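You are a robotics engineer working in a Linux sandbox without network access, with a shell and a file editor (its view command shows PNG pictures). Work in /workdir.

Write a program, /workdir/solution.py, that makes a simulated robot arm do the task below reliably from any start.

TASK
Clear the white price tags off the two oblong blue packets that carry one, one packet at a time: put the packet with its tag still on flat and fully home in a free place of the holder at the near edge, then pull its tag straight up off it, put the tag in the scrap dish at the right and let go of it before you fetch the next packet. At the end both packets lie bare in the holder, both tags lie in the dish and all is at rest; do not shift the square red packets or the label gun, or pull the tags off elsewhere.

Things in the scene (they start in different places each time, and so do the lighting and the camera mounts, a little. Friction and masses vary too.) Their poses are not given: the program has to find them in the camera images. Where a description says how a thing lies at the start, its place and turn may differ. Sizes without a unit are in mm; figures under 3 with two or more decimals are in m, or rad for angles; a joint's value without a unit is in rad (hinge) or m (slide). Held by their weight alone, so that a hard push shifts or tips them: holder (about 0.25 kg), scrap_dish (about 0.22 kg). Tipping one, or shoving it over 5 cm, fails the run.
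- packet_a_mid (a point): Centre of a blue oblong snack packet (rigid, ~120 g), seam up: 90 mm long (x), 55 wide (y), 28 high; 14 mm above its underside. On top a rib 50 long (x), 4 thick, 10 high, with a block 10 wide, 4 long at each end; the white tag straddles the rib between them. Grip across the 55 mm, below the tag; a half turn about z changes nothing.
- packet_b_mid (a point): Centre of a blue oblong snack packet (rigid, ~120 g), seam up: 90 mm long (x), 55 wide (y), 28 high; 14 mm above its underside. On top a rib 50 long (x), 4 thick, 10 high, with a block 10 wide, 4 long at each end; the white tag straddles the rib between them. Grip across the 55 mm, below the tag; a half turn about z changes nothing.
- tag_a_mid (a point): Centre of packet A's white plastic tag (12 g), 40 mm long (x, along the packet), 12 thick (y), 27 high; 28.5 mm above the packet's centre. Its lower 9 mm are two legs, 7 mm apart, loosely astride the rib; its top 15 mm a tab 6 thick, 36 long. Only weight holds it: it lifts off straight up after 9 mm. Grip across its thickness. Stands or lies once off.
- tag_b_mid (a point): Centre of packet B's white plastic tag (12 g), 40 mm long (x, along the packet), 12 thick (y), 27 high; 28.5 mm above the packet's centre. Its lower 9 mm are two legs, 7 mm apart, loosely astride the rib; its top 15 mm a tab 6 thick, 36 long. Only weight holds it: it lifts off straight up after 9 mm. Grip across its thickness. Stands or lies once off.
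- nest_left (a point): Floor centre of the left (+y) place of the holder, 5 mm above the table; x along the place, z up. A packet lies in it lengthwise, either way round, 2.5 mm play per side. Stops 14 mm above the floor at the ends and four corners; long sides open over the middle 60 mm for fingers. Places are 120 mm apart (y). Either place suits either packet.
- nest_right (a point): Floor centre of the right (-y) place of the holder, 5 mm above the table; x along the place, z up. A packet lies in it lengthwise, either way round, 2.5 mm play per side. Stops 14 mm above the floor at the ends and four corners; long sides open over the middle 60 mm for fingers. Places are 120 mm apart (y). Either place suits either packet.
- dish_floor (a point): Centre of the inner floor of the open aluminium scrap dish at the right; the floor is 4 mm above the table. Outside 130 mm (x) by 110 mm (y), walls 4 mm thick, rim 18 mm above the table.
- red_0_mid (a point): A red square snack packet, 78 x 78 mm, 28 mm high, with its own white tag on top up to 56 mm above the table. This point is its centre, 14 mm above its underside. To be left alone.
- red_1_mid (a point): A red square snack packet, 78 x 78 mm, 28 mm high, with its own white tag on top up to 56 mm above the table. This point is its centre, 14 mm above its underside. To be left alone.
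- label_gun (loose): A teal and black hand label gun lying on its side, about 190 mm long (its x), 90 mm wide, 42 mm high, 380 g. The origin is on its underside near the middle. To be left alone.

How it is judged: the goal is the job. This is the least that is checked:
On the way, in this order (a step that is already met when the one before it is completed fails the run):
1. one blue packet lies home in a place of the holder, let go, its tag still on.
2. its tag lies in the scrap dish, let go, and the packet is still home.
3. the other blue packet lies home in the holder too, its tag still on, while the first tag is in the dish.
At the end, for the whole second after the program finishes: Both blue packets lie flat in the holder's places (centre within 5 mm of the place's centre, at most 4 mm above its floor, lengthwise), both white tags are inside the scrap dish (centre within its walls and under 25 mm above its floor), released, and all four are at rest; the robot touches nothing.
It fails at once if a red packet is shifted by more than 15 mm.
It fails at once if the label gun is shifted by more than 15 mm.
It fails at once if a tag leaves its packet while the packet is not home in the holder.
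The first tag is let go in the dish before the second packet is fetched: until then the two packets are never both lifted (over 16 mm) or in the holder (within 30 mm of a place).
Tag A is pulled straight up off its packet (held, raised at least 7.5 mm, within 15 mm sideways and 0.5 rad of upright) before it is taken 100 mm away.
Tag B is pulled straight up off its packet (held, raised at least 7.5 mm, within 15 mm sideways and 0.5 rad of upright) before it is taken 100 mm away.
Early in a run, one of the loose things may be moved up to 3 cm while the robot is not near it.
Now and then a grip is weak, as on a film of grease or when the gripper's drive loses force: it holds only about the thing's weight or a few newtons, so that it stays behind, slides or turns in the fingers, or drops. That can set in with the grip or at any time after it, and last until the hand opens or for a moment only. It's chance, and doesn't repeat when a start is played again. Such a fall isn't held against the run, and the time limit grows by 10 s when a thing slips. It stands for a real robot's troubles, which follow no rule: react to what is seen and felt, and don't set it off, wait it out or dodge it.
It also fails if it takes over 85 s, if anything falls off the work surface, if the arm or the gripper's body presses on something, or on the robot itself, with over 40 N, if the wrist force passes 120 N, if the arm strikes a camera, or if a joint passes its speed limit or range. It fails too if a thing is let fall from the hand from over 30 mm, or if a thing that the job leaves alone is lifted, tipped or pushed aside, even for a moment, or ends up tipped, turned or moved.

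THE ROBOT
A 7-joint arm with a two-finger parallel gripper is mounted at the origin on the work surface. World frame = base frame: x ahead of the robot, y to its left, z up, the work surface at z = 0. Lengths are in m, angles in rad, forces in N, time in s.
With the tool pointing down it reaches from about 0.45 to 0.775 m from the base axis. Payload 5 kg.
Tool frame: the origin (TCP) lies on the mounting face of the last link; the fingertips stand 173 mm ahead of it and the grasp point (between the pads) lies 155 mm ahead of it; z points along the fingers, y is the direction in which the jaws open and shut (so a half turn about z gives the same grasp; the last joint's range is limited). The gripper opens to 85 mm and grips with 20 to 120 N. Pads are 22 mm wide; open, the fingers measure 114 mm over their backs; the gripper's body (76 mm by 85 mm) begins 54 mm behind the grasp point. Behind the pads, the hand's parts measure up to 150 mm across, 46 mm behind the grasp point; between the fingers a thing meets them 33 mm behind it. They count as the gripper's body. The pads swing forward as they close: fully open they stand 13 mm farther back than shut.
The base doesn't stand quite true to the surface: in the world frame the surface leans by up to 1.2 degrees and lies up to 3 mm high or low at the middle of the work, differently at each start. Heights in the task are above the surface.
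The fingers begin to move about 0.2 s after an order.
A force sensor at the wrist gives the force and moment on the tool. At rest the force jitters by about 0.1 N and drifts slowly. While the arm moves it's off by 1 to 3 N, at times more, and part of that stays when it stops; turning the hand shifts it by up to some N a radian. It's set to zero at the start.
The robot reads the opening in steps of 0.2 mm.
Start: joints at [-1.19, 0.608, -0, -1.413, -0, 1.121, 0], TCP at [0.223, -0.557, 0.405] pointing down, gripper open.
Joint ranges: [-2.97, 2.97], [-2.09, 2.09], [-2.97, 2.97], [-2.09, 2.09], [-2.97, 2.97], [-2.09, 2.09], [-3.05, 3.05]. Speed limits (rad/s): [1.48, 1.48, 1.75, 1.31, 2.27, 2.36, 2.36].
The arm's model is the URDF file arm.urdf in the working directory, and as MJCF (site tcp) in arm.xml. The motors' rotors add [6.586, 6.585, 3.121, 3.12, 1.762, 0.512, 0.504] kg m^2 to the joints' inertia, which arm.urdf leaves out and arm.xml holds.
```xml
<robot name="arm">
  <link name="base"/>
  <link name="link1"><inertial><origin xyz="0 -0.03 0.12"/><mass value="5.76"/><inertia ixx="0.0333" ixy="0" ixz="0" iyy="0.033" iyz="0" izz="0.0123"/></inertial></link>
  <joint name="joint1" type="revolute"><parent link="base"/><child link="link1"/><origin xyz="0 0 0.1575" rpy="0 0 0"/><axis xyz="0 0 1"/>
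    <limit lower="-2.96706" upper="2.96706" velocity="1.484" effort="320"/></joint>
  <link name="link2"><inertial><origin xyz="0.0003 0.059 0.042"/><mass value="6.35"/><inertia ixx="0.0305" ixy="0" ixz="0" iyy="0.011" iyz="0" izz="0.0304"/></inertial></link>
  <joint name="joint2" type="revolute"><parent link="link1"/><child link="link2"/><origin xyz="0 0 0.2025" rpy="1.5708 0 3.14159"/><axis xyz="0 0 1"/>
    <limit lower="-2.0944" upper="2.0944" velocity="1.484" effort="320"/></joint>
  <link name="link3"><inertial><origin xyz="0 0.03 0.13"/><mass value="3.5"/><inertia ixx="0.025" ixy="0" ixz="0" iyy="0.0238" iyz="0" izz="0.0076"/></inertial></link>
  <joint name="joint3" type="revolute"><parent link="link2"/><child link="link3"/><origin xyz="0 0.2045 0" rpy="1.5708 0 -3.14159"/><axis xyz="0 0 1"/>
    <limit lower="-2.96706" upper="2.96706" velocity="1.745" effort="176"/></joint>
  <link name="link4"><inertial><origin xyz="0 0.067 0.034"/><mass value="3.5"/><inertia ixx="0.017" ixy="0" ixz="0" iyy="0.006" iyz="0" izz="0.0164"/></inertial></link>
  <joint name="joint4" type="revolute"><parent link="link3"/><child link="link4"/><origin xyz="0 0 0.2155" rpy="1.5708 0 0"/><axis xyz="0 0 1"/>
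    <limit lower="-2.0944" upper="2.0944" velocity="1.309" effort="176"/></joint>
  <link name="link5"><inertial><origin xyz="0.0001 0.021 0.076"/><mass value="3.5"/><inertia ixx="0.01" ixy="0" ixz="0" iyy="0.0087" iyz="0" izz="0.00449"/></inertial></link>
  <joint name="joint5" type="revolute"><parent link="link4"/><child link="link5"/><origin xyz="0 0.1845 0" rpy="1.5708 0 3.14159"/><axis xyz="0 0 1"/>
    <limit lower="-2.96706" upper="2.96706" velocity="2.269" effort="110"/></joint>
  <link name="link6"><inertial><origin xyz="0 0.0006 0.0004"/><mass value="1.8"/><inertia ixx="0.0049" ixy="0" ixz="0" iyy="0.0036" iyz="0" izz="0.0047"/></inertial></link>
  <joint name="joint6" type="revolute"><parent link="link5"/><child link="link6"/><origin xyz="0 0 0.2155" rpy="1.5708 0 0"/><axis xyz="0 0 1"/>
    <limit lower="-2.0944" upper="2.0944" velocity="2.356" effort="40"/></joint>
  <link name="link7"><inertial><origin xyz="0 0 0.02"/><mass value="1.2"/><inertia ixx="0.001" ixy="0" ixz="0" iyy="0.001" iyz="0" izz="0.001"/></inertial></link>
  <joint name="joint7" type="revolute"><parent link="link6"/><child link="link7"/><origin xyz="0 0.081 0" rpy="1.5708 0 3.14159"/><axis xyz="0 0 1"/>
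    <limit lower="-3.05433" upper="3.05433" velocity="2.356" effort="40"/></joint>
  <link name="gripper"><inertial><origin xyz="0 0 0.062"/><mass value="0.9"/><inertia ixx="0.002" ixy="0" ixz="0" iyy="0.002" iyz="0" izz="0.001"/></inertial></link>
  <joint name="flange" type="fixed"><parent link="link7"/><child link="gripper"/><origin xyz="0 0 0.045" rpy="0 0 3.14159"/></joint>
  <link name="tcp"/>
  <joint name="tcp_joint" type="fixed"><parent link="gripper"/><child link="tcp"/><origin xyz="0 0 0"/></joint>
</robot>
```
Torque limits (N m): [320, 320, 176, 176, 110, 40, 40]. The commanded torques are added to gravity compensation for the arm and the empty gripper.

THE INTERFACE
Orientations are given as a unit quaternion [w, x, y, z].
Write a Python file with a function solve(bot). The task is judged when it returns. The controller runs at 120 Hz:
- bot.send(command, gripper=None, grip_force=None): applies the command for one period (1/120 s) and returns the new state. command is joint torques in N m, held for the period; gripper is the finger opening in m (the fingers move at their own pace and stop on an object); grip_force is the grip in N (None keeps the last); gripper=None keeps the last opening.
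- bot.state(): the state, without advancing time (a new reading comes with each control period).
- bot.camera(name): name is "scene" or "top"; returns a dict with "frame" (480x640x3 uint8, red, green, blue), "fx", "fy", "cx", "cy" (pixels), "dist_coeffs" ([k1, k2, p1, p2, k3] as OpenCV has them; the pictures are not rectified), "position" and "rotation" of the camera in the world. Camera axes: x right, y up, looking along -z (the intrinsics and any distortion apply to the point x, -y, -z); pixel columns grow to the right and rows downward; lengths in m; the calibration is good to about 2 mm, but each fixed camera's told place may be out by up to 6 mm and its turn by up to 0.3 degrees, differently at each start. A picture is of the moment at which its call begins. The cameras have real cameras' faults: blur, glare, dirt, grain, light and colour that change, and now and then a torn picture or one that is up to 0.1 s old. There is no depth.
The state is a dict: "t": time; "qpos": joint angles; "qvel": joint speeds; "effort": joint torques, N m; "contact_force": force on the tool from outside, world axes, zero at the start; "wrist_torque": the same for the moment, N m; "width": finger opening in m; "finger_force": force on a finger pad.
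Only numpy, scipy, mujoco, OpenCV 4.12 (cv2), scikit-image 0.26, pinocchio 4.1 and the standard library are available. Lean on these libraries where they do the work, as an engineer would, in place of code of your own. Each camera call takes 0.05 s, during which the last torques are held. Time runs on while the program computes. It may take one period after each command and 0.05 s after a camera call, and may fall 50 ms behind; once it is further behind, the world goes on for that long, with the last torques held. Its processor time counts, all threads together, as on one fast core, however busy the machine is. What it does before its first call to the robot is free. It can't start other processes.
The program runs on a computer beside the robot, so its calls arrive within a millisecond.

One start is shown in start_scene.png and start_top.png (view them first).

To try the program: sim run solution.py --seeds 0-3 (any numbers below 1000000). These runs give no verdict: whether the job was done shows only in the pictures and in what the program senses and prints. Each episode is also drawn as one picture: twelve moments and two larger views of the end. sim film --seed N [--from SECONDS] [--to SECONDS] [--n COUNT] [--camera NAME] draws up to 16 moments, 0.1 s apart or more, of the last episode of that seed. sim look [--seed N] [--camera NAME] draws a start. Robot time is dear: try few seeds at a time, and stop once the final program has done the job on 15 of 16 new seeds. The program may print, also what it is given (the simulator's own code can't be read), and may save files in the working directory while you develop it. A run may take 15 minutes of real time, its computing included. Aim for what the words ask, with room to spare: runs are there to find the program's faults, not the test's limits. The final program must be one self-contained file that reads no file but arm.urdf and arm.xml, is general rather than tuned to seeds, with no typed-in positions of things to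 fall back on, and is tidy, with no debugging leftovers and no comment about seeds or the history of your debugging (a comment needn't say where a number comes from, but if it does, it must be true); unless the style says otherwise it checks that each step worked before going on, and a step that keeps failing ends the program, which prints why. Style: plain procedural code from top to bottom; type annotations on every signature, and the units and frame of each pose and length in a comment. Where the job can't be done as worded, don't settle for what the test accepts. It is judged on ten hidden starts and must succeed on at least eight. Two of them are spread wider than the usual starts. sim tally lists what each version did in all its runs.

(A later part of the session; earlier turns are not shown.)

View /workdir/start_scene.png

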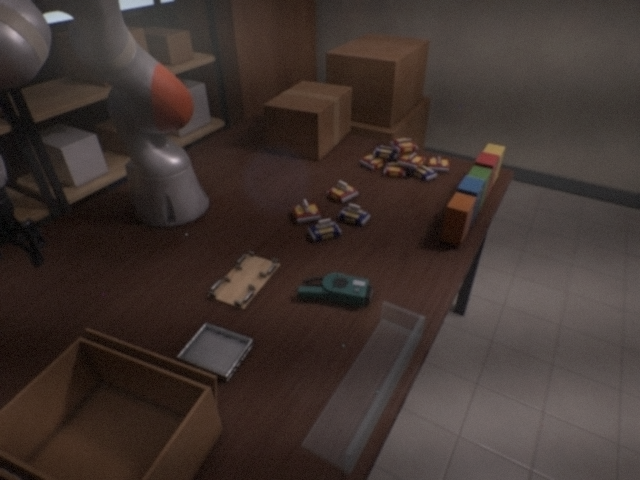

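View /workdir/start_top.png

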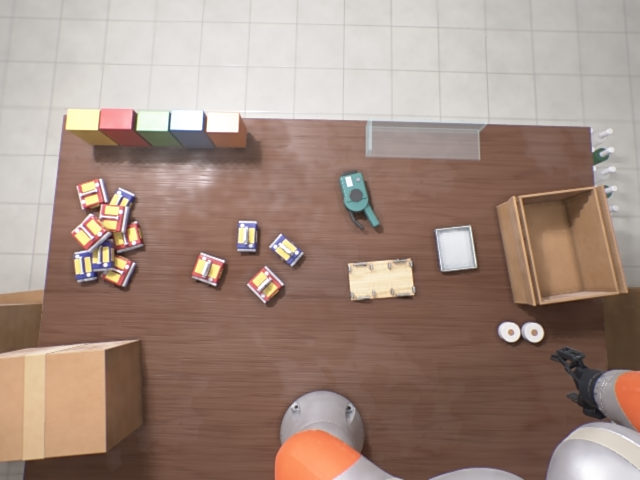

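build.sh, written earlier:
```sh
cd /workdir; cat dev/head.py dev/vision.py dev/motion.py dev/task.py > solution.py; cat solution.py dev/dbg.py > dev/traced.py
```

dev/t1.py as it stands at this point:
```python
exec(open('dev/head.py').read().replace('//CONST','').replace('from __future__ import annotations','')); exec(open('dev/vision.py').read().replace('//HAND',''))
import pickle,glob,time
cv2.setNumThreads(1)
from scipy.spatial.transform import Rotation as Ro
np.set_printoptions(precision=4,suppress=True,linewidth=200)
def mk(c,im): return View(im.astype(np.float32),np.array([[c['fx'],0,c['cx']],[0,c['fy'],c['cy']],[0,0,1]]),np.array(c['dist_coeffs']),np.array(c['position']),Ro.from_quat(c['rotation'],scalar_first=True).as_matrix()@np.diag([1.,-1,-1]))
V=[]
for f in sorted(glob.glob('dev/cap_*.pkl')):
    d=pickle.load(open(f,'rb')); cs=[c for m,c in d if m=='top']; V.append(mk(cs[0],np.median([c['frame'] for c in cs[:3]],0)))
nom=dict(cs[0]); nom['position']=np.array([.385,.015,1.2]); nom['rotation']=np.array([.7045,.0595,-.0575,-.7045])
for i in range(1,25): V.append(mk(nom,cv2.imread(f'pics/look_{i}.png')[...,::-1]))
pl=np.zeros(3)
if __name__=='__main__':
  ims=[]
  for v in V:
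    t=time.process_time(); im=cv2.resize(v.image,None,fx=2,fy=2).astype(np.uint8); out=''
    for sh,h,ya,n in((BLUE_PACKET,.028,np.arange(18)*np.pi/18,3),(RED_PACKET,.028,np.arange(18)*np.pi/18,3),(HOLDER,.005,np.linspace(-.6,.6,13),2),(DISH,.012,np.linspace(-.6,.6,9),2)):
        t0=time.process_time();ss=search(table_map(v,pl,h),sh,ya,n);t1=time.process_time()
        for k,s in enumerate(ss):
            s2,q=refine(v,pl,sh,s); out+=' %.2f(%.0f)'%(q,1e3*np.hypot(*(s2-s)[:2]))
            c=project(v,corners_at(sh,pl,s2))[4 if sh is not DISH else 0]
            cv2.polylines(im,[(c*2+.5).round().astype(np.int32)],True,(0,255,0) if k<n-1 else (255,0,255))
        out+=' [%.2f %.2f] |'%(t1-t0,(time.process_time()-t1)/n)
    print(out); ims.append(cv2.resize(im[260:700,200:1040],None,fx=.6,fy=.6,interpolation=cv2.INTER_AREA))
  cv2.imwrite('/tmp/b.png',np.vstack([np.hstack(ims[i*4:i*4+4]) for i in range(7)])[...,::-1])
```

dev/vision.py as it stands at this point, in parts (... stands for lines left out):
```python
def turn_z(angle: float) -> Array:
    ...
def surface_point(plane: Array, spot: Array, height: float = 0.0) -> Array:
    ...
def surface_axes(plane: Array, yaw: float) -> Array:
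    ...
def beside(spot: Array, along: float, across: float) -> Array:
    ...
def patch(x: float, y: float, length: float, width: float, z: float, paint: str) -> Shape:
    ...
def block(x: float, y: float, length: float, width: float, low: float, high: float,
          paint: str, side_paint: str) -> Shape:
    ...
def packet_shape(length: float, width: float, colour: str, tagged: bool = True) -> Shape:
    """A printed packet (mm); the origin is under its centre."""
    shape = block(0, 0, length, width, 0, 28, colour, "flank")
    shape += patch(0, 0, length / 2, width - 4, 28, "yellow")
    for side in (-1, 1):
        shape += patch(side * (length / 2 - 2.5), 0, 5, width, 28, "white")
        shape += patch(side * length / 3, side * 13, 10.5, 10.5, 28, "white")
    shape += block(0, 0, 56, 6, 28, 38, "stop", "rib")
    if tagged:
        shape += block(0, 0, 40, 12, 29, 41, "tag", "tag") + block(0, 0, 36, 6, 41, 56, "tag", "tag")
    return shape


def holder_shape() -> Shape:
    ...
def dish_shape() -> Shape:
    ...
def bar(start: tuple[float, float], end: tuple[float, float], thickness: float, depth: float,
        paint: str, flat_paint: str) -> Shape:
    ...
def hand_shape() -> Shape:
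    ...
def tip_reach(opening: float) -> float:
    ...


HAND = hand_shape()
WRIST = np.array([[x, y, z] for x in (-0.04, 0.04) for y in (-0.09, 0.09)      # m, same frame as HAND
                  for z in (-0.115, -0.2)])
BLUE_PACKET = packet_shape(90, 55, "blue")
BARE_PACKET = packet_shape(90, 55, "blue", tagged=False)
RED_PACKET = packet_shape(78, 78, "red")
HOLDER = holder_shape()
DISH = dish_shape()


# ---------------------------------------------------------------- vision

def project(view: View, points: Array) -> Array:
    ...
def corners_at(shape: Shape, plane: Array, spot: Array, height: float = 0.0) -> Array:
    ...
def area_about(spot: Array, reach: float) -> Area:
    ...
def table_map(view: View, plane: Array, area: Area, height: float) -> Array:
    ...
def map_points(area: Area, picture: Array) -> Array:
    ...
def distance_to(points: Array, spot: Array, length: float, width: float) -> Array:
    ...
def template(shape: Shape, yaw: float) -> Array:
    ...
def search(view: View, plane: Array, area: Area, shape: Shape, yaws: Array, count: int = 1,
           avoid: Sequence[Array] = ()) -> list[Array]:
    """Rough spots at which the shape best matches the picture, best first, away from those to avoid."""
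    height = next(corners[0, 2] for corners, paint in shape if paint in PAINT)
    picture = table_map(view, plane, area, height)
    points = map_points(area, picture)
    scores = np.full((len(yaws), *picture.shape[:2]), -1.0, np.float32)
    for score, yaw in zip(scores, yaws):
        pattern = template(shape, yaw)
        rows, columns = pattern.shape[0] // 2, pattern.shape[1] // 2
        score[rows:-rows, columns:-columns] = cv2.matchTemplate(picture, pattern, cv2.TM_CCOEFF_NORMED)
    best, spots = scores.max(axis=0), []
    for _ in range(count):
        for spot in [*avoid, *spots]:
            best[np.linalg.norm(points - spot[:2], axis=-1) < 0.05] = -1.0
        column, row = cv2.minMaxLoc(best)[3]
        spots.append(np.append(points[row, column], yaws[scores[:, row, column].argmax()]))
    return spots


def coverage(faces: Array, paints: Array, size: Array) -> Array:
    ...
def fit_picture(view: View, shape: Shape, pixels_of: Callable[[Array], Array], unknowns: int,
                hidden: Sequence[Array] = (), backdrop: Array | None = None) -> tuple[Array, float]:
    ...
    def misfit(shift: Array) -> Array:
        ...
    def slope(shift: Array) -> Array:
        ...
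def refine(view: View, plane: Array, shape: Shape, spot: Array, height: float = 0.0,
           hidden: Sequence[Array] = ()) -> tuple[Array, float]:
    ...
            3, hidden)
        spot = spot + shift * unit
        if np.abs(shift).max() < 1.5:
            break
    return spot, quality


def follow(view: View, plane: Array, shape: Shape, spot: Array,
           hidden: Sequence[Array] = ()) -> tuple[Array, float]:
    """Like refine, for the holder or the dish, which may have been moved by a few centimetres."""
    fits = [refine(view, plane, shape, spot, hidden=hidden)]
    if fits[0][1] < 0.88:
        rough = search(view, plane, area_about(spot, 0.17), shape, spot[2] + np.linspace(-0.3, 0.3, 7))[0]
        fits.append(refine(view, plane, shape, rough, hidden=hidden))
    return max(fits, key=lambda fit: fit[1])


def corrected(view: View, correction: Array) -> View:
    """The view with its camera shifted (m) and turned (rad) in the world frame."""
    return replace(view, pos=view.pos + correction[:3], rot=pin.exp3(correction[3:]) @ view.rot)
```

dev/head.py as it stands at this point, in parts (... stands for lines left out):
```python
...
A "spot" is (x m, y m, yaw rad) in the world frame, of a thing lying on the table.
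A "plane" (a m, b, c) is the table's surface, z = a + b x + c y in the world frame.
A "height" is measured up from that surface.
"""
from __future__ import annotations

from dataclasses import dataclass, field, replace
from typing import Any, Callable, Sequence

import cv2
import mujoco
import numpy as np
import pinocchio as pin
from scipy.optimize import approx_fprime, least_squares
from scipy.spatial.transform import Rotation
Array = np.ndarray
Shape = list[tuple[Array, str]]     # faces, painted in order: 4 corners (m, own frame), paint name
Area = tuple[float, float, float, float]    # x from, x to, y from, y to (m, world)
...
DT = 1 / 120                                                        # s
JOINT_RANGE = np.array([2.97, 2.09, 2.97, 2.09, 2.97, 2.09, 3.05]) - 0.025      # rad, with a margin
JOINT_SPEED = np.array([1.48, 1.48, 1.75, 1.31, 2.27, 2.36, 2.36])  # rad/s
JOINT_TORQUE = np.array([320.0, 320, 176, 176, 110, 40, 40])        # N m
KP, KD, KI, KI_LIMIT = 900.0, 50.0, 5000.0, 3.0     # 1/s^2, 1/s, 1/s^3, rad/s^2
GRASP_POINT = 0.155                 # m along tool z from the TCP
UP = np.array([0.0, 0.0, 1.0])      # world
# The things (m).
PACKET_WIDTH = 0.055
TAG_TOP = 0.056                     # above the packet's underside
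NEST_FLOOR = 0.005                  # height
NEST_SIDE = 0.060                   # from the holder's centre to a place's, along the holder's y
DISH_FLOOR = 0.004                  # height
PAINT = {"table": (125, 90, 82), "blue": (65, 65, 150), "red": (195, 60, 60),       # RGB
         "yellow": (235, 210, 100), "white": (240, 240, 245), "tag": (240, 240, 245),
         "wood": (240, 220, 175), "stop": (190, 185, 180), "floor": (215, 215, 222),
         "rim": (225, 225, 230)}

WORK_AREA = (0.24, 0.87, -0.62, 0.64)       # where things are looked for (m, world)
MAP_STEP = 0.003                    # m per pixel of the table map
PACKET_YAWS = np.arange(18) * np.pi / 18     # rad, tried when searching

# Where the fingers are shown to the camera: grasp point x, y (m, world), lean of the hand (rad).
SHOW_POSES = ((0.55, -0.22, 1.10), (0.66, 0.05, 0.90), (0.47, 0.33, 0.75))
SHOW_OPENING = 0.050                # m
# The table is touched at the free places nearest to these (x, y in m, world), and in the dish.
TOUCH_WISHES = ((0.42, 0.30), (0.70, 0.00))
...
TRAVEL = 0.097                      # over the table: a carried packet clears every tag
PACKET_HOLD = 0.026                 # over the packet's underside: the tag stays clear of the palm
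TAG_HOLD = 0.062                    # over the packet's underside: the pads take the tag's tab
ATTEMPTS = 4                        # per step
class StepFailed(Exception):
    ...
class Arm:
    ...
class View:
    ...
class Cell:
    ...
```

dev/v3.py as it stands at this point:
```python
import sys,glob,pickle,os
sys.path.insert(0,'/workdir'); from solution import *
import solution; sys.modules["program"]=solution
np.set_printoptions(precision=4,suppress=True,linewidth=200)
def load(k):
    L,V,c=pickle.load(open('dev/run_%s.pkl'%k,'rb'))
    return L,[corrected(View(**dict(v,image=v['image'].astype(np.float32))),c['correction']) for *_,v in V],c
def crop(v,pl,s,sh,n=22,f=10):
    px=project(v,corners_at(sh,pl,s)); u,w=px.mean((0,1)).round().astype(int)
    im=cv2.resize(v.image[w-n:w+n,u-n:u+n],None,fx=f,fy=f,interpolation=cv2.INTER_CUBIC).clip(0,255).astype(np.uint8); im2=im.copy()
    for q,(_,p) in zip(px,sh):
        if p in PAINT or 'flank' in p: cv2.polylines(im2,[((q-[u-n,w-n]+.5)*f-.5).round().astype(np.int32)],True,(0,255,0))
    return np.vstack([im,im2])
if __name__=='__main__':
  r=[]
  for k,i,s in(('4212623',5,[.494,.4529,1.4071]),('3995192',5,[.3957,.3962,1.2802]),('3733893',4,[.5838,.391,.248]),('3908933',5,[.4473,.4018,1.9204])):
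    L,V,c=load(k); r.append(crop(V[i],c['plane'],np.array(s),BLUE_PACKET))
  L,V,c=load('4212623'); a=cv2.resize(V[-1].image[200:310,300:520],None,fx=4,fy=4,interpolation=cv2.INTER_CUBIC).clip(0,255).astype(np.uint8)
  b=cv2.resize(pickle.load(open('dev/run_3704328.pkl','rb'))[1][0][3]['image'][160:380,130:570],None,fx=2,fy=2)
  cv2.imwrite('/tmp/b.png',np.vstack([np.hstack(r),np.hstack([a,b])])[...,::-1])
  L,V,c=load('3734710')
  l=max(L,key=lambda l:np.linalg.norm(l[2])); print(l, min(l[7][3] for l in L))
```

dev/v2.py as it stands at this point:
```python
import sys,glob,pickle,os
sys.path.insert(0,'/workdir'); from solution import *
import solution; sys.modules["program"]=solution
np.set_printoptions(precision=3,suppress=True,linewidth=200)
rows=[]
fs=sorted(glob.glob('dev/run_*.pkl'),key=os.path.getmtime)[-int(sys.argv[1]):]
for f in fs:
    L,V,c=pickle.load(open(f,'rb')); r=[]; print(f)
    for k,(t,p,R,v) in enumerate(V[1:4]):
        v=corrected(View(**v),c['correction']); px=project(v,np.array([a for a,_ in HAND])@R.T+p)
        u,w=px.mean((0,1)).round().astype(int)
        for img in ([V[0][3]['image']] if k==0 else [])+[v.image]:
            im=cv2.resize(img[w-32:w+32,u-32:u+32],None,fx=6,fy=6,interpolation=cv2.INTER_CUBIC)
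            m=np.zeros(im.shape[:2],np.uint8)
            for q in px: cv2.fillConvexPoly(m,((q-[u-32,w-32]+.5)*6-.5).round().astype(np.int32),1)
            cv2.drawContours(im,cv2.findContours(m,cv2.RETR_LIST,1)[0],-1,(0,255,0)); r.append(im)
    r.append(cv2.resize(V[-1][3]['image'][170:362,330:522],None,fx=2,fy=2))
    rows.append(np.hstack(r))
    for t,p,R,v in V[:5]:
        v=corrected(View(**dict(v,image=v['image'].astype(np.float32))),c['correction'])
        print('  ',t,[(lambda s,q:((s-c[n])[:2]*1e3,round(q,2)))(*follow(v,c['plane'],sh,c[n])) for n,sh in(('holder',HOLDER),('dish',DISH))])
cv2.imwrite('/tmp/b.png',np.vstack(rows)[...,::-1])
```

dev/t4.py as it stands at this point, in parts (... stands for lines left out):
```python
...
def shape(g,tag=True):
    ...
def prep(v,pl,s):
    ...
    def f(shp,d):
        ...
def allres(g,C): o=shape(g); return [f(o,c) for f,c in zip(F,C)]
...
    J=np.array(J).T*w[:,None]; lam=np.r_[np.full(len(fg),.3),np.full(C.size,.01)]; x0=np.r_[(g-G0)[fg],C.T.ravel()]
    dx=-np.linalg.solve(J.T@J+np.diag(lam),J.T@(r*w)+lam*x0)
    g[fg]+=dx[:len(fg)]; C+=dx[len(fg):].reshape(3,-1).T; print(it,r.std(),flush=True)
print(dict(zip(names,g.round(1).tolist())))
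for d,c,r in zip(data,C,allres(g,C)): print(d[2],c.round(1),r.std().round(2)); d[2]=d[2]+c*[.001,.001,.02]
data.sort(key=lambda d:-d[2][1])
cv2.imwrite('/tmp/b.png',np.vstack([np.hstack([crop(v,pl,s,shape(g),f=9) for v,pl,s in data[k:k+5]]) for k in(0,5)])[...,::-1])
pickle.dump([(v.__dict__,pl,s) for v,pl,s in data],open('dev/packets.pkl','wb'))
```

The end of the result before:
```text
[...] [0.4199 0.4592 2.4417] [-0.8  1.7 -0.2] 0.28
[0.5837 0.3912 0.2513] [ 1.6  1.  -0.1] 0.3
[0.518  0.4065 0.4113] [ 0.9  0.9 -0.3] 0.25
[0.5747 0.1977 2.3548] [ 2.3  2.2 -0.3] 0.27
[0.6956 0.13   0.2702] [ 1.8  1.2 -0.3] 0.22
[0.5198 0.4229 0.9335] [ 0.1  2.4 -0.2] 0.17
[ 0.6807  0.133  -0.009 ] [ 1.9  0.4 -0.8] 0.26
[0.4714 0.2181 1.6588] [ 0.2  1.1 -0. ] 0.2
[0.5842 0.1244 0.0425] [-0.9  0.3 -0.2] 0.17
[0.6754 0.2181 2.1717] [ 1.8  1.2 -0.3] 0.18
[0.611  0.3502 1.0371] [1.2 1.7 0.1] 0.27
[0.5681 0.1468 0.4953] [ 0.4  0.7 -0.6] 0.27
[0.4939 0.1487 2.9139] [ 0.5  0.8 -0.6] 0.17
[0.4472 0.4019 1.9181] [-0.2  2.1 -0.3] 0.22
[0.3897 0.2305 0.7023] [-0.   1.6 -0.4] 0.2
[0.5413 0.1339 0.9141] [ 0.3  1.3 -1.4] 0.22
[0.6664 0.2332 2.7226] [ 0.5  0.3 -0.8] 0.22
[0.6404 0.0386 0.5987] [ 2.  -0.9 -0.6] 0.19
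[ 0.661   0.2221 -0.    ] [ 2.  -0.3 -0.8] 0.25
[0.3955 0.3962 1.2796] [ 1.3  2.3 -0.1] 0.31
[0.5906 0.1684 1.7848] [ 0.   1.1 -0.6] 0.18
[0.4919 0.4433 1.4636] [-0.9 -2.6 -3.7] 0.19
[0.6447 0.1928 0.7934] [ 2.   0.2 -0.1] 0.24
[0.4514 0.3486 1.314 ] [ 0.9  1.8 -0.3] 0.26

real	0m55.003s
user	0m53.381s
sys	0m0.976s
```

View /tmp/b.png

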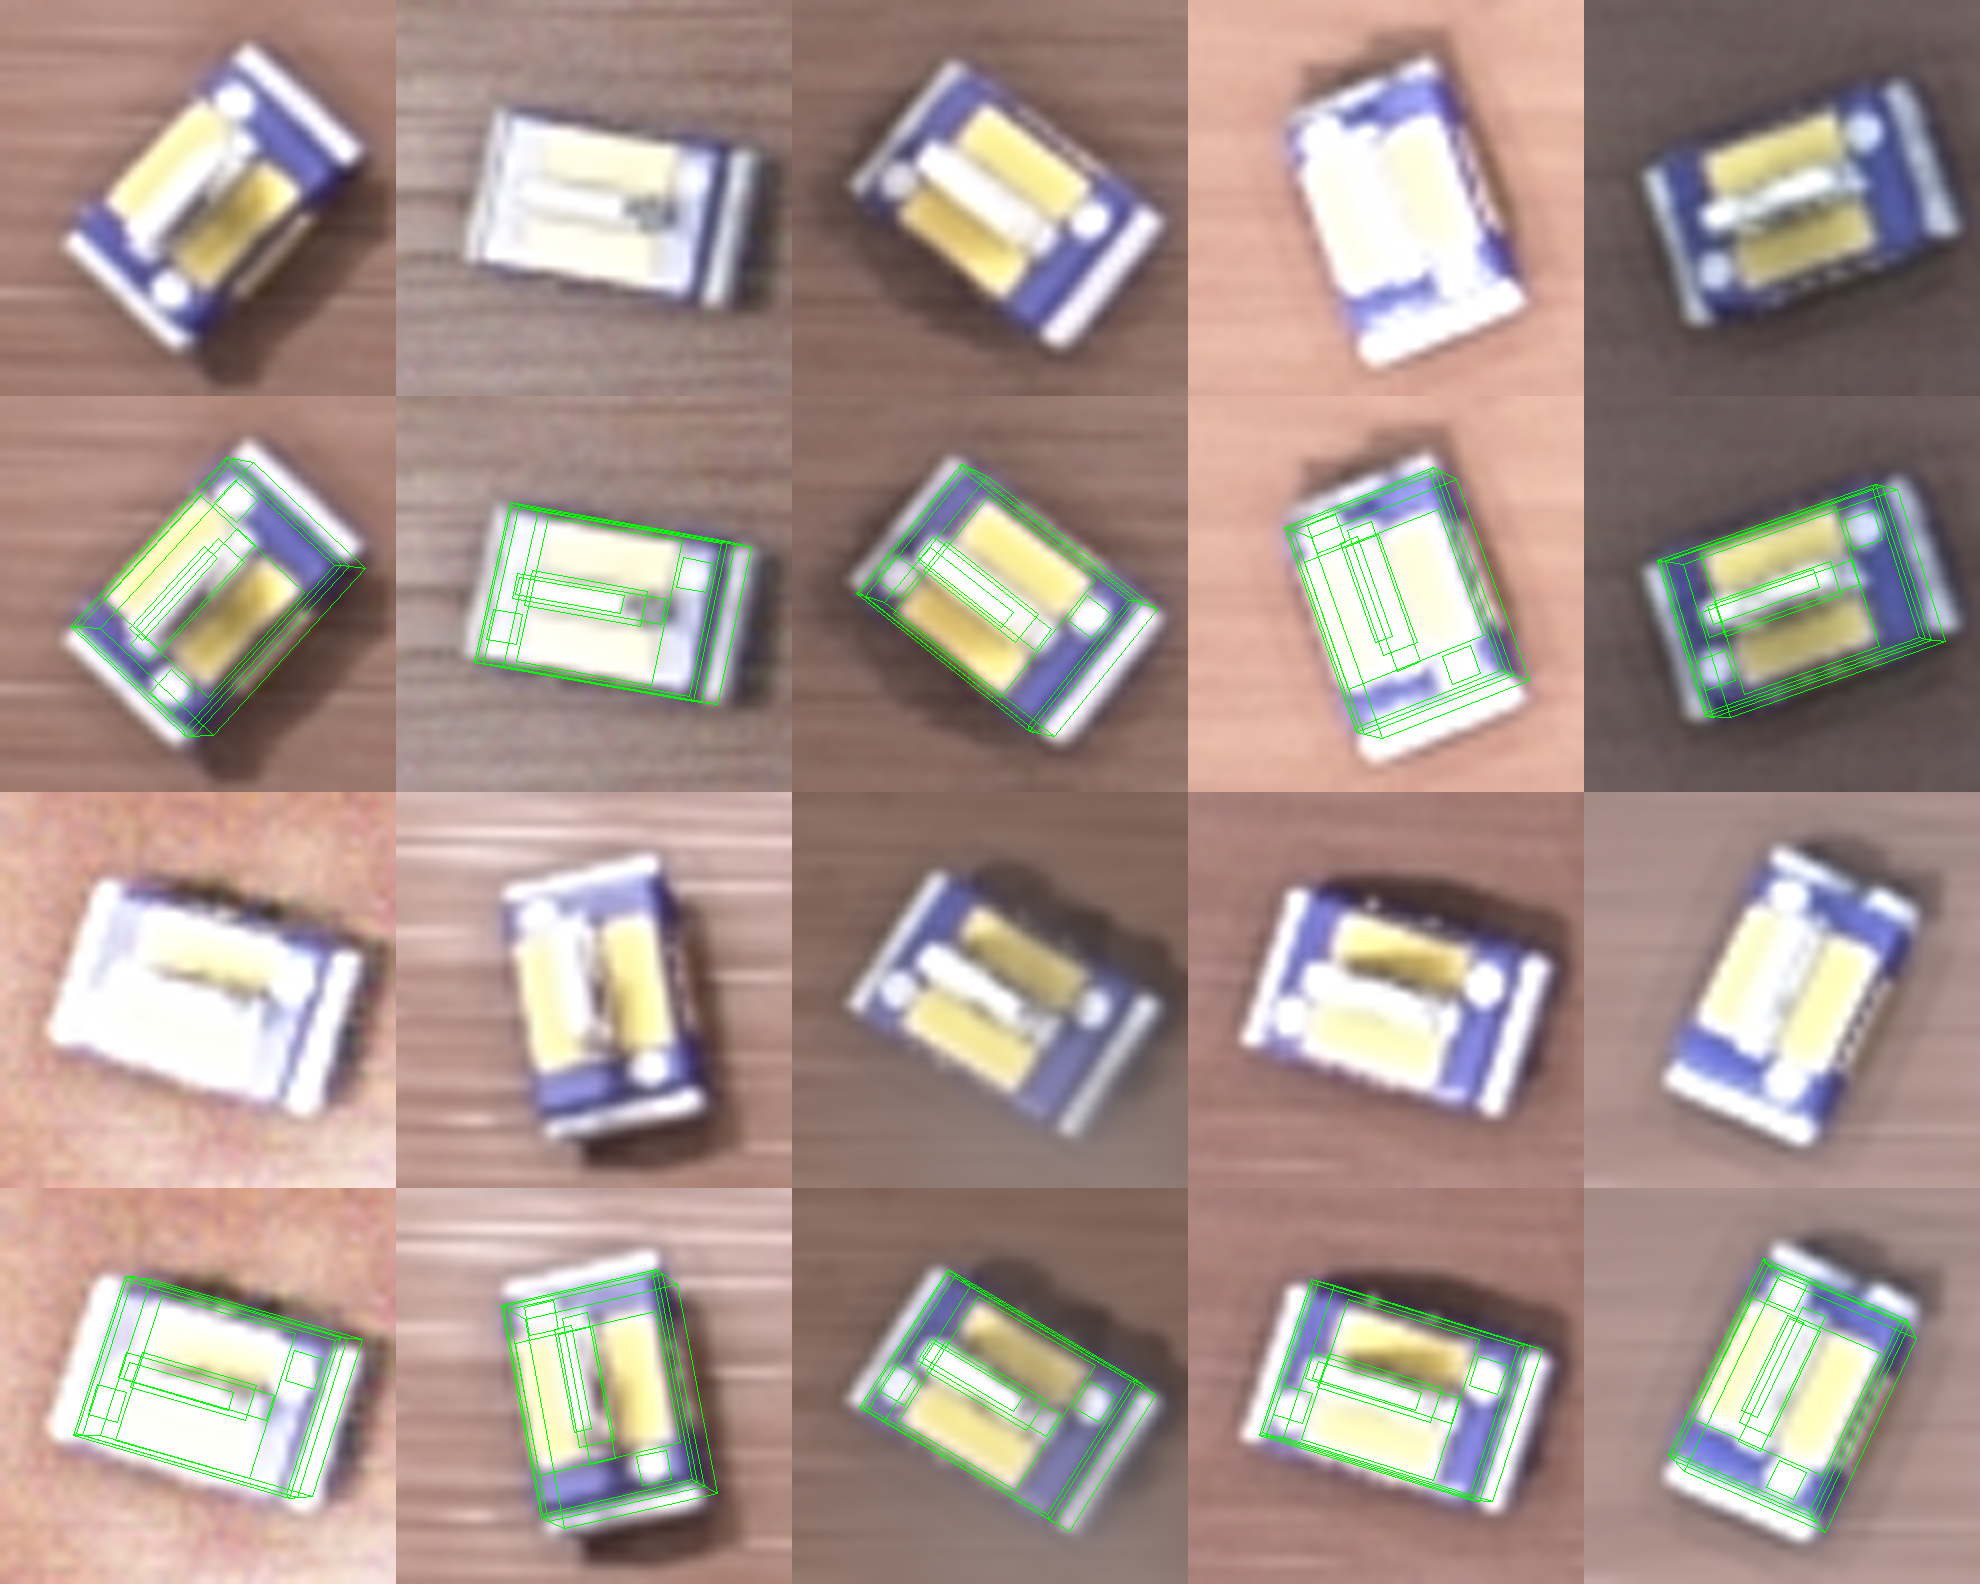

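```bash
cd /workdir; cat > dev/ed.py <<'E'
def sub(f,*pairs):
    s=open(f).read()
    for a,b in pairs:
        assert s.count(a)==1,(f,a,s.count(a)); s=s.replace(a,b)
    open(f,'w').write(s)
def between(f,a,b,new):
    s=open(f).read(); i=s.index(a); j=s.index(b,i); open(f,'w').write(s[:i]+new+s[j:])
E
python3 - <<'E'
exec(open('dev/ed.py').read())
v='dev/vision.py';t='dev/task.py'
between(v,'    shape = block(0, 0, length, width, 0, 28','    if tagged','''    *flanks, top = block(0, 0, length - 14, width - 1, 0, 28, colour, "flank")
    shape = flanks + [(face, "label") for face, _ in block(0, 0, 36, width, 10, 22, "", "")[1:4:2]]
    for end in (-1, 1):
        shape += block(end * (length / 2 - 2.7), 0, 5.4, width, 13, 18, "crimp", "crimp")
    shape += [top] + patch(0, 0, 47, width - 5.4, 28, "yellow")
    for end in (-1, 1):
        shape += patch(end * length / 3, end * 14, 10.3, 10.3, 28, "white")
    shape += block(0, 0, 52, 8.5, 28, 38, "stop", "rib")
''')
sub(v,('RED_PACKET = ','SHINING_PACKET = packet_shape(90, 55, "white")      # a blue one that mirrors a lamp\nRED_PACKET = '))
sub('dev/head.py',('"tag": (240, 240, 245),\n         "wood"','"tag": (240, 240, 245),\n         "crimp": (225, 225, 230), "wood"'),(', "floor": (215, 215, 222),\n         "rim"',',\n         "floor": (215, 215, 222), "rim"'))
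between(v,'def follow(','def corrected','''def best_fits(view: View, plane: Array, shape: Shape, guesses: Iterable[Array], count: int = 1,
              height: float = 0.0, hidden: Sequence[Array] = ()) -> list[tuple[Array, float]]:
    """Refine guessed spots until count different ones fit well; return the best, with their quality."""
    fits: list[tuple[Array, float]] = []
    for guess in guesses:
        ranked = sorted(fits + [refine(view, plane, shape, guess, height, hidden)], key=lambda fit: -fit[1])
        fits = [fit for rank, fit in enumerate(ranked)
                if all(np.linalg.norm((fit[0] - better)[:2]) > 0.05 for better, _ in ranked[:rank])][:count]
        if len(fits) == count and fits[-1][1] > 0.88:
            break
    return fits


def packet_guesses(view: View, plane: Array, area: Area, count: int,
                   avoid: Sequence[Array]) -> Iterator[Array]:
    """Rough spots for count blue packets in the area, the likeliest first."""
    plain = search(view, plane, area, BLUE_PACKET, PACKET_YAWS, count, avoid)
    yield from plain
    yield from search(view, plane, area, SHINING_PACKET, PACKET_YAWS, 2 * count - 1, avoid)
    for spot in plain:
        yield from (beside(spot, along, 0.0) for along in (-0.01, 0.01))


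def fixture_guesses(view: View, plane: Array, shape: Shape, last: Array) -> Iterator[Array]:
    """Rough spots for the holder or the dish, which may have been moved a little from its last spot."""
    yield last
    yield from search(view, plane, area_about(last, 0.16), shape, last[2] + np.linspace(-0.3, 0.3, 7))


''')
sub('dev/head.py',("Callable, Sequence","Callable, Iterable, Iterator, Sequence"))
sub(v,('''    points = map_points(area, picture)
    scores''','''    picture -= cv2.blur(picture, (81, 81))      # evens out glare
    points = map_points(area, picture)
    scores'''))
sub('dev/head.py',("PACKET_YAWS = ","FIXTURE_YAWS = np.linspace(-0.7, 0.7, 11)    # rad, tried when searching\nPACKET_YAWS = "))
E
sh dev/build.sh; cat > dev/t5.py <<'E'
exec(open('dev/v3.py').read().split("if __name__")[0])
import time; cv2.setNumThreads(1)
from multiprocessing import Pool
V=[]
for f in sorted(glob.glob('dev/run_*.pkl')):
    v=pickle.load(open(f,'rb'))[1][0][3]; V.append((f,View(**dict(v,image=v['image'].astype(np.float32)))))
R=Rotation.from_matrix([v.rot for _,v in V]).mean().as_matrix(); P=np.mean([v.pos for _,v in V],0)
for i in list(range(1,25))+list(range(49,109)): V.append((i,replace(V[0][1],image=cv2.imread(f'pics/look_{i}.png')[...,::-1].astype(np.float32),pos=P,rot=R)))
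def job(k):
    n,v=V[k]; pl=np.zeros(3); t=time.process_time()
    (h,qh),=best_fits(v,pl,HOLDER,search(v,pl,WORK_AREA,HOLDER,FIXTURE_YAWS,6))
    (d,qd),=best_fits(v,pl,DISH,search(v,pl,WORK_AREA,DISH,FIXTURE_YAWS,6,[h,beside(h,0,.06),beside(h,0,-.06)]))
    ps=best_fits(v,pl,BLUE_PACKET,packet_guesses(v,pl,WORK_AREA,2,[h,d]),2)
    im=cv2.resize(v.image,None,fx=2,fy=2).astype(np.uint8)
    for s,l,w in[(h,110,190),(d,130,110)]+[(p,96,60) for p,_ in ps]:
        cv2.polylines(im,[(project(v,corners_at(patch(0,0,l,w,15,''),pl,s))[0]*2+.5).round().astype(np.int32)],True,(0,255,0),2)
    im=cv2.resize(im[260:700,200:1040],None,fx=.34,fy=.34,interpolation=cv2.INTER_AREA)
    rn=min(np.hypot(*beside(h,0,s)[:2]) for s in(-.06,.06))
    return n,time.process_time()-t,[qh,qd]+[q for _,q in ps],h,d,[p for p,_ in ps],rn,im
with Pool(4) as p: out=p.map(job,range(len(V)))
for n,t,q,h,d,ps,rn,_ in out:
    if min(q)<.88 or rn<.44 or min(np.hypot(*p[:2]) for p in ps)<.45: print(n,round(t,1),np.array(q).round(2),'nest r %.3f'%rn,[np.hypot(*p[:2]).round(3).item() for p in ps])
for nm,a in(('holder',[o[3] for o in out]),('dish',[o[4] for o in out]),('pk',[p for o in out for p in o[5]])):
    a=np.array(a); a=np.c_[a,np.hypot(a[:,0],a[:,1])]; print(nm,a.min(0),a.max(0))
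ims=[o[-1] for o in out]; ims+=[0*ims[0]]*(-len(ims)%7)
cv2.imwrite('/tmp/b.png',np.vstack([np.hstack(ims[i:i+7]) for i in range(0,len(ims),7)])[...,::-1])
e=[]
for v,pl,s in pickle.load(open('dev/packets.pkl','rb')):
    v=View(**v); (r,q),=best_fits(v,pl,BLUE_PACKET,packet_guesses(v,pl,area_about(s+[.013,-.02,0],.115),1,[])); d=r-s; d[2]=(d[2]+1.5708)%np.pi-1.5708; e.append(np.r_[d*1e3,q])
print(np.array(e).round(2))
E
export OMP_NUM_THREADS=1 OPENBLAS_NUM_THREADS=1; time python3 dev/t5.py
```

View /tmp/b.png

```text
dev/run_3704328.pkl 1.2 [0.93 0.95 0.95 0.93] nest r 0.418 [0.646, 0.641]
dev/run_3733893.pkl 4.7 [0.95 0.96 0.91 0.83] nest r 0.467 [0.62, 0.704]
dev/run_3734710.pkl 4.1 [0.97 0.96 0.93 0.89] nest r 0.428 [0.663, 0.612]
dev/run_4262339.pkl 1.3 [0.96 0.98 0.93 0.91] nest r 0.430 [0.675, 0.574]
5 3.6 [0.98 0.98 0.92 0.88] nest r 0.501 [0.689, 0.553]
7 1.1 [0.88 0.93 0.95 0.91] nest r 0.423 [0.638, 0.628]
13 1.1 [0.96 0.95 0.94 0.9 ] nest r 0.452 [0.66, 0.419]
14 3.8 [0.97 0.97 0.93 0.87] nest r 0.446 [0.673, 0.627]
51 2.0 [0.97 0.44 0.96 0.93] nest r 0.557 [0.664, 0.522]
55 1.2 [0.98 0.97 0.95 0.95] nest r 0.425 [0.609, 0.641]
57 1.3 [0.96 0.97 0.97 0.94] nest r 0.440 [0.705, 0.641]
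59 1.0 [0.94 0.96 0.95 0.95] nest r 0.421 [0.705, 0.67]
60 1.2 [0.96 0.92 0.96 0.95] nest r 0.414 [0.613, 0.567]
76 1.2 [0.94 0.94 0.95 0.94] nest r 0.411 [0.514, 0.599]
82 3.7 [0.94 0.91 0.96 0.8 ] nest r 0.423 [0.692, 0.479]
89 1.2 [0.96 0.98 0.96 0.91] nest r 0.507 [0.443, 0.613]
94 1.1 [0.96 0.99 0.95 0.95] nest r 0.420 [0.621, 0.661]
97 1.2 [0.93 0.89 0.97 0.93] nest r 0.429 [0.561, 0.639]
102 1.0 [0.94 0.97 0.97 0.95] nest r 0.419 [0.585, 0.648]
holder [ 0.3974 -0.2455 -0.1994  0.4196] [0.5861 0.0206 0.2165 0.6129]
dish [ 0.3872 -0.4603 -0.2016  0.471 ] [ 0.6177 -0.216   0.2093  0.7288]
pk [ 0.3568 -0.002  -0.1058  0.4188] [0.7251 0.49   3.0376 0.7256]
[[  0.36  -0.13  -2.56   0.89]
 [  1.02   2.77   7.83   0.89]
 [  0.48  -0.19   6.49   0.96]
 [  0.15   0.39   7.34   0.93]
 [  0.08  -0.64   2.23   0.95]
 [ -0.4    3.49  -8.56   0.9 ]
 [  0.1   -0.3   -3.2    0.84]
 [ -0.27   0.19 -10.76   0.91]
 [ -0.93   0.37  13.01   0.91]
 [  0.24  -0.13  -1.24   0.94]
 [  0.01  -0.02   3.09   0.95]
 [ -0.79   1.11   5.58   0.91]
 [ -0.04  -0.02   1.38   0.95]
 [ -0.39  -0.27   6.62   0.95]
 [ -1.06  -1.03   5.4    0.87]
 [ -0.61   0.29  -0.85   0.92]
 [ -0.09  -0.13   1.14   0.96]
 [ -0.1   -0.35   1.4    0.97]
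 [  0.34   0.16   8.95   0.93]
 [  0.04  -0.1  -11.66   0.95]
 [ -0.19   1.01   4.29   0.93]
 [ -0.26  -0.52   1.08   0.93]
 [  1.96  -0.26 -16.3    0.96]
 [ -0.47   0.86   2.54   0.94]]

real	0m47.433s
user	2m23.229s
sys	0m0.680s
```

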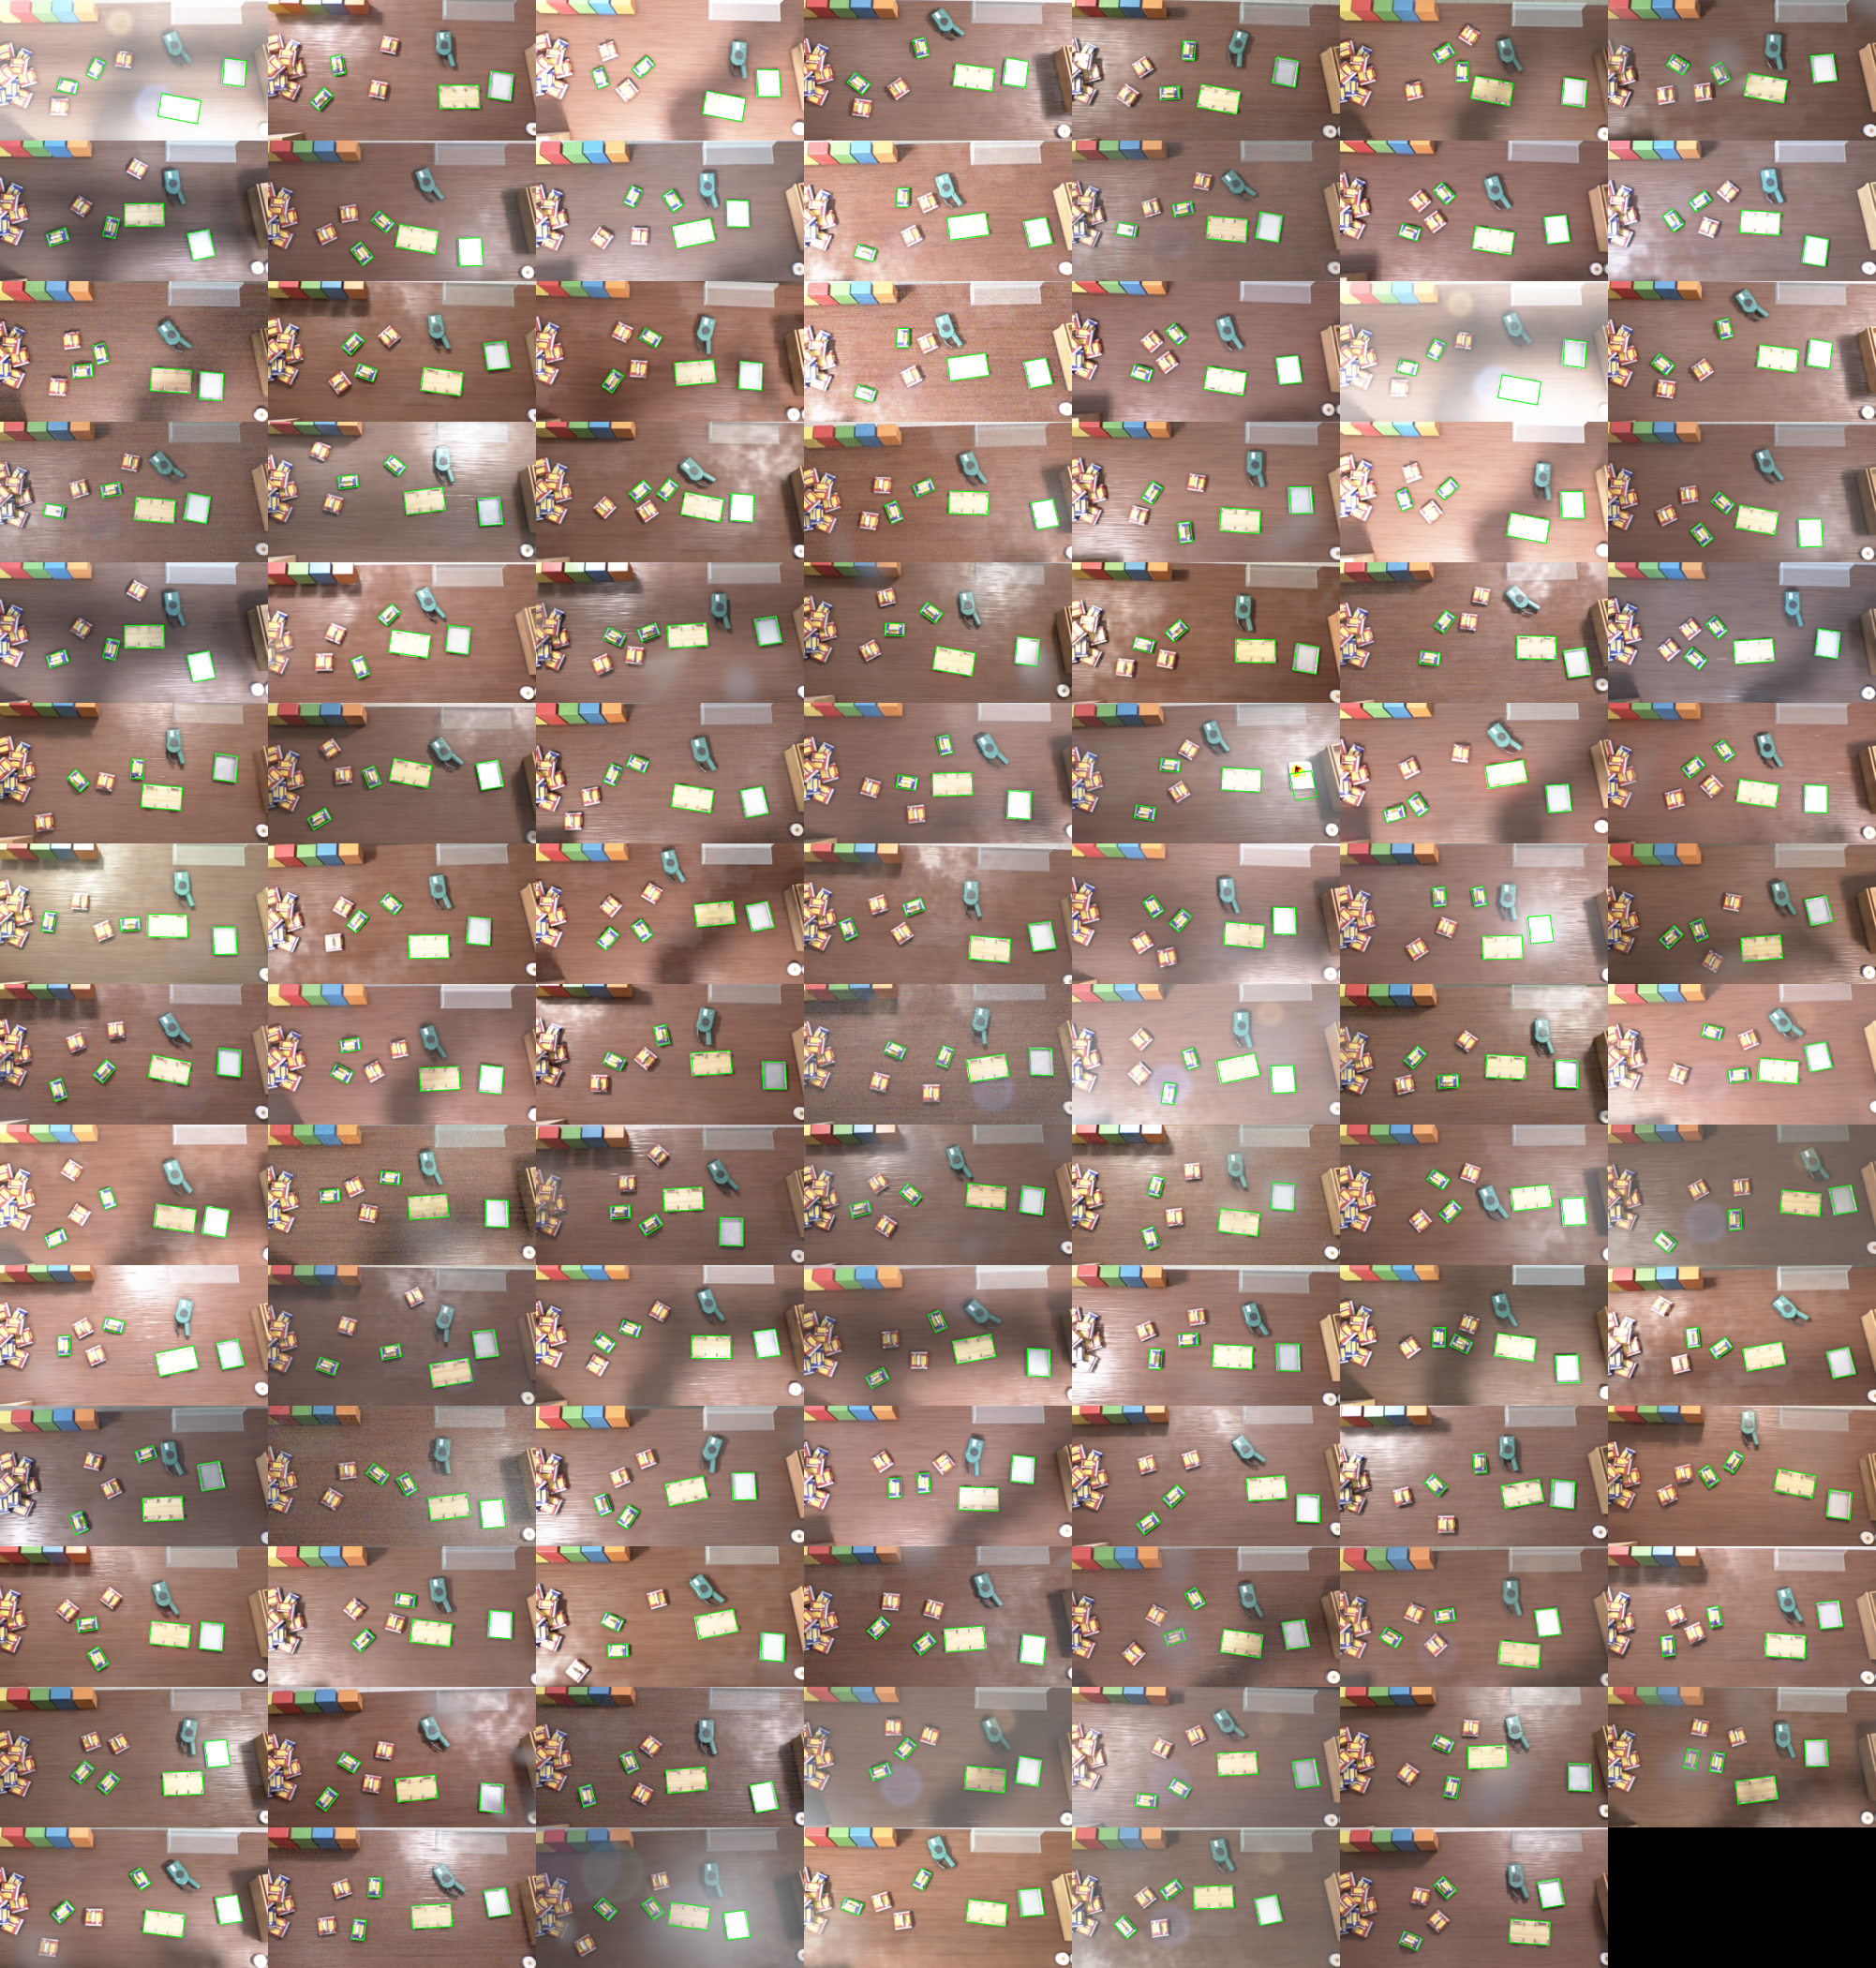

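```bash
cd /workdir; sim look --seed 102 --camera top;  sim look --seed 102 --camera scene; python3 - <<'E'
import cv2,numpy as np,glob,pickle,sys,solution
sys.modules['program']=solution
a=cv2.imread('pics/look_51.png');b=cv2.imread('pics/look_109.png')
cv2.imwrite('/tmp/b.png',np.hstack([cv2.resize(i[190:300,420:530],None,fx=6,fy=6,interpolation=cv2.INTER_NEAREST) for i in(a,b)]))
print(a[225:255:3,465:490:4].reshape(10,-1))
arm=None
import mujoco
m=mujoco.MjModel.from_xml_path('arm.xml'); arm=solution.Arm(None,m,mujoco.MjData(m),{},np.zeros(7))
for f in sorted(glob.glob('dev/run_*.pkl'))[:6]:
    L=pickle.load(open(f,'rb'))[0]
    print([(round(b[0]-a[0],2),round(1e3*float(np.linalg.norm(solution.kinematics(arm,b[7])[0]-b[1])),1)) for a,b in zip(L,L[1:]) if b[0]-a[0]>.1])
E
```

View /tmp/b.png

```text
picture: /workdir/pics/look_109.png
picture: /workdir/pics/look_110.png
[[255 255 255 255 255 255 252 251 251 139 137 140 141 139 140 137 135 136
  130 128 127]
 [255 255 255 255 255 255 255 255 255 129 128 132 138 136 137 136 134 135
  129 127 126]
 [255 255 255 255 255 255 255 255 255 131 130 135 139 136 137 135 133 134
  131 128 128]
 [249 255 255 255 255 255 255 255 255 139 139 143 140 138 139 136 134 135
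  130 128 128]
 [237 255 255 255 255 255 255 255 255 224 227 234 139 137 137 135 133 134
  130 129 128]
 [117 231 231 255 255 255 255 255 255 240 243 250 135 132 132 133 131 131
  130 128 127]
 [111 232 232 255 255 255 255 255 255 255 255 255 137 134 135 134 132 133
  132 130 130]
 [243 255 255 255 255 255 255 255 255 255 255 255 135 132 134 134 132 133
  132 130 131]
 [255 255 255 255 255 255 255 255 255 255 255 255 132 129 131 134 131 132
  131 129 131]
 [255 255 255 255 255 255 255 255 255 255 255 255 127 125 127 132 129 130
  129 127 129]]
[(0.17, 0.1), (0.22, 0.2), (0.17, 0.2), (0.17, 0.2), (0.62, 2.3), (0.21, 8.1)]
[(0.17, 0.1), (0.17, 0.1), (0.17, 0.2), (0.17, 0.2), (0.23, 0.3), (0.24, 2.3), (0.16, 0.2), (0.19, 1.0), (0.27, 0.3), (0.37, 0.9), (0.32, 0.3), (0.12, 0.1), (0.24, 0.2)]
[(0.17, 0.1), (0.23, 0.1), (0.17, 0.1), (0.22, 0.5), (0.27, 0.2), (0.15, 0.6), (0.17, 0.2), (0.2, 0.9), (0.37, 1.0), (0.12, 0.1), (0.16, 0.4), (0.32, 0.3), (0.12, 0.3), (0.22, 0.3), (0.11, 0.1)]
[(0.17, 0.2), (0.22, 0.1), (0.17, 0.1), (0.17, 0.2), (0.22, 0.2), (0.16, 1.0), (0.16, 0.2), (0.19, 1.2), (0.3, 0.4), (0.49, 1.0), (0.35, 0.6), (0.23, 0.5)]
[(0.17, 0.1), (0.23, 0.5), (0.17, 0.1), (0.17, 0.1), (0.25, 0.4), (0.22, 2.2), (0.18, 0.1), (0.2, 0.8), (0.33, 0.5), (0.29, 1.2), (0.32, 0.5), (0.12, 0.1), (0.22, 0.3)]
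[(0.17, 0.2), (0.23, 0.1), (0.17, 0.2), (0.17, 0.3), (0.28, 0.2), (0.15, 0.7), (0.16, 0.1), (0.18, 0.5), (0.26, 0.3), (0.36, 0.4), (0.38, 1.1), (0.12, 0.1), (0.23, 0.4)]
```

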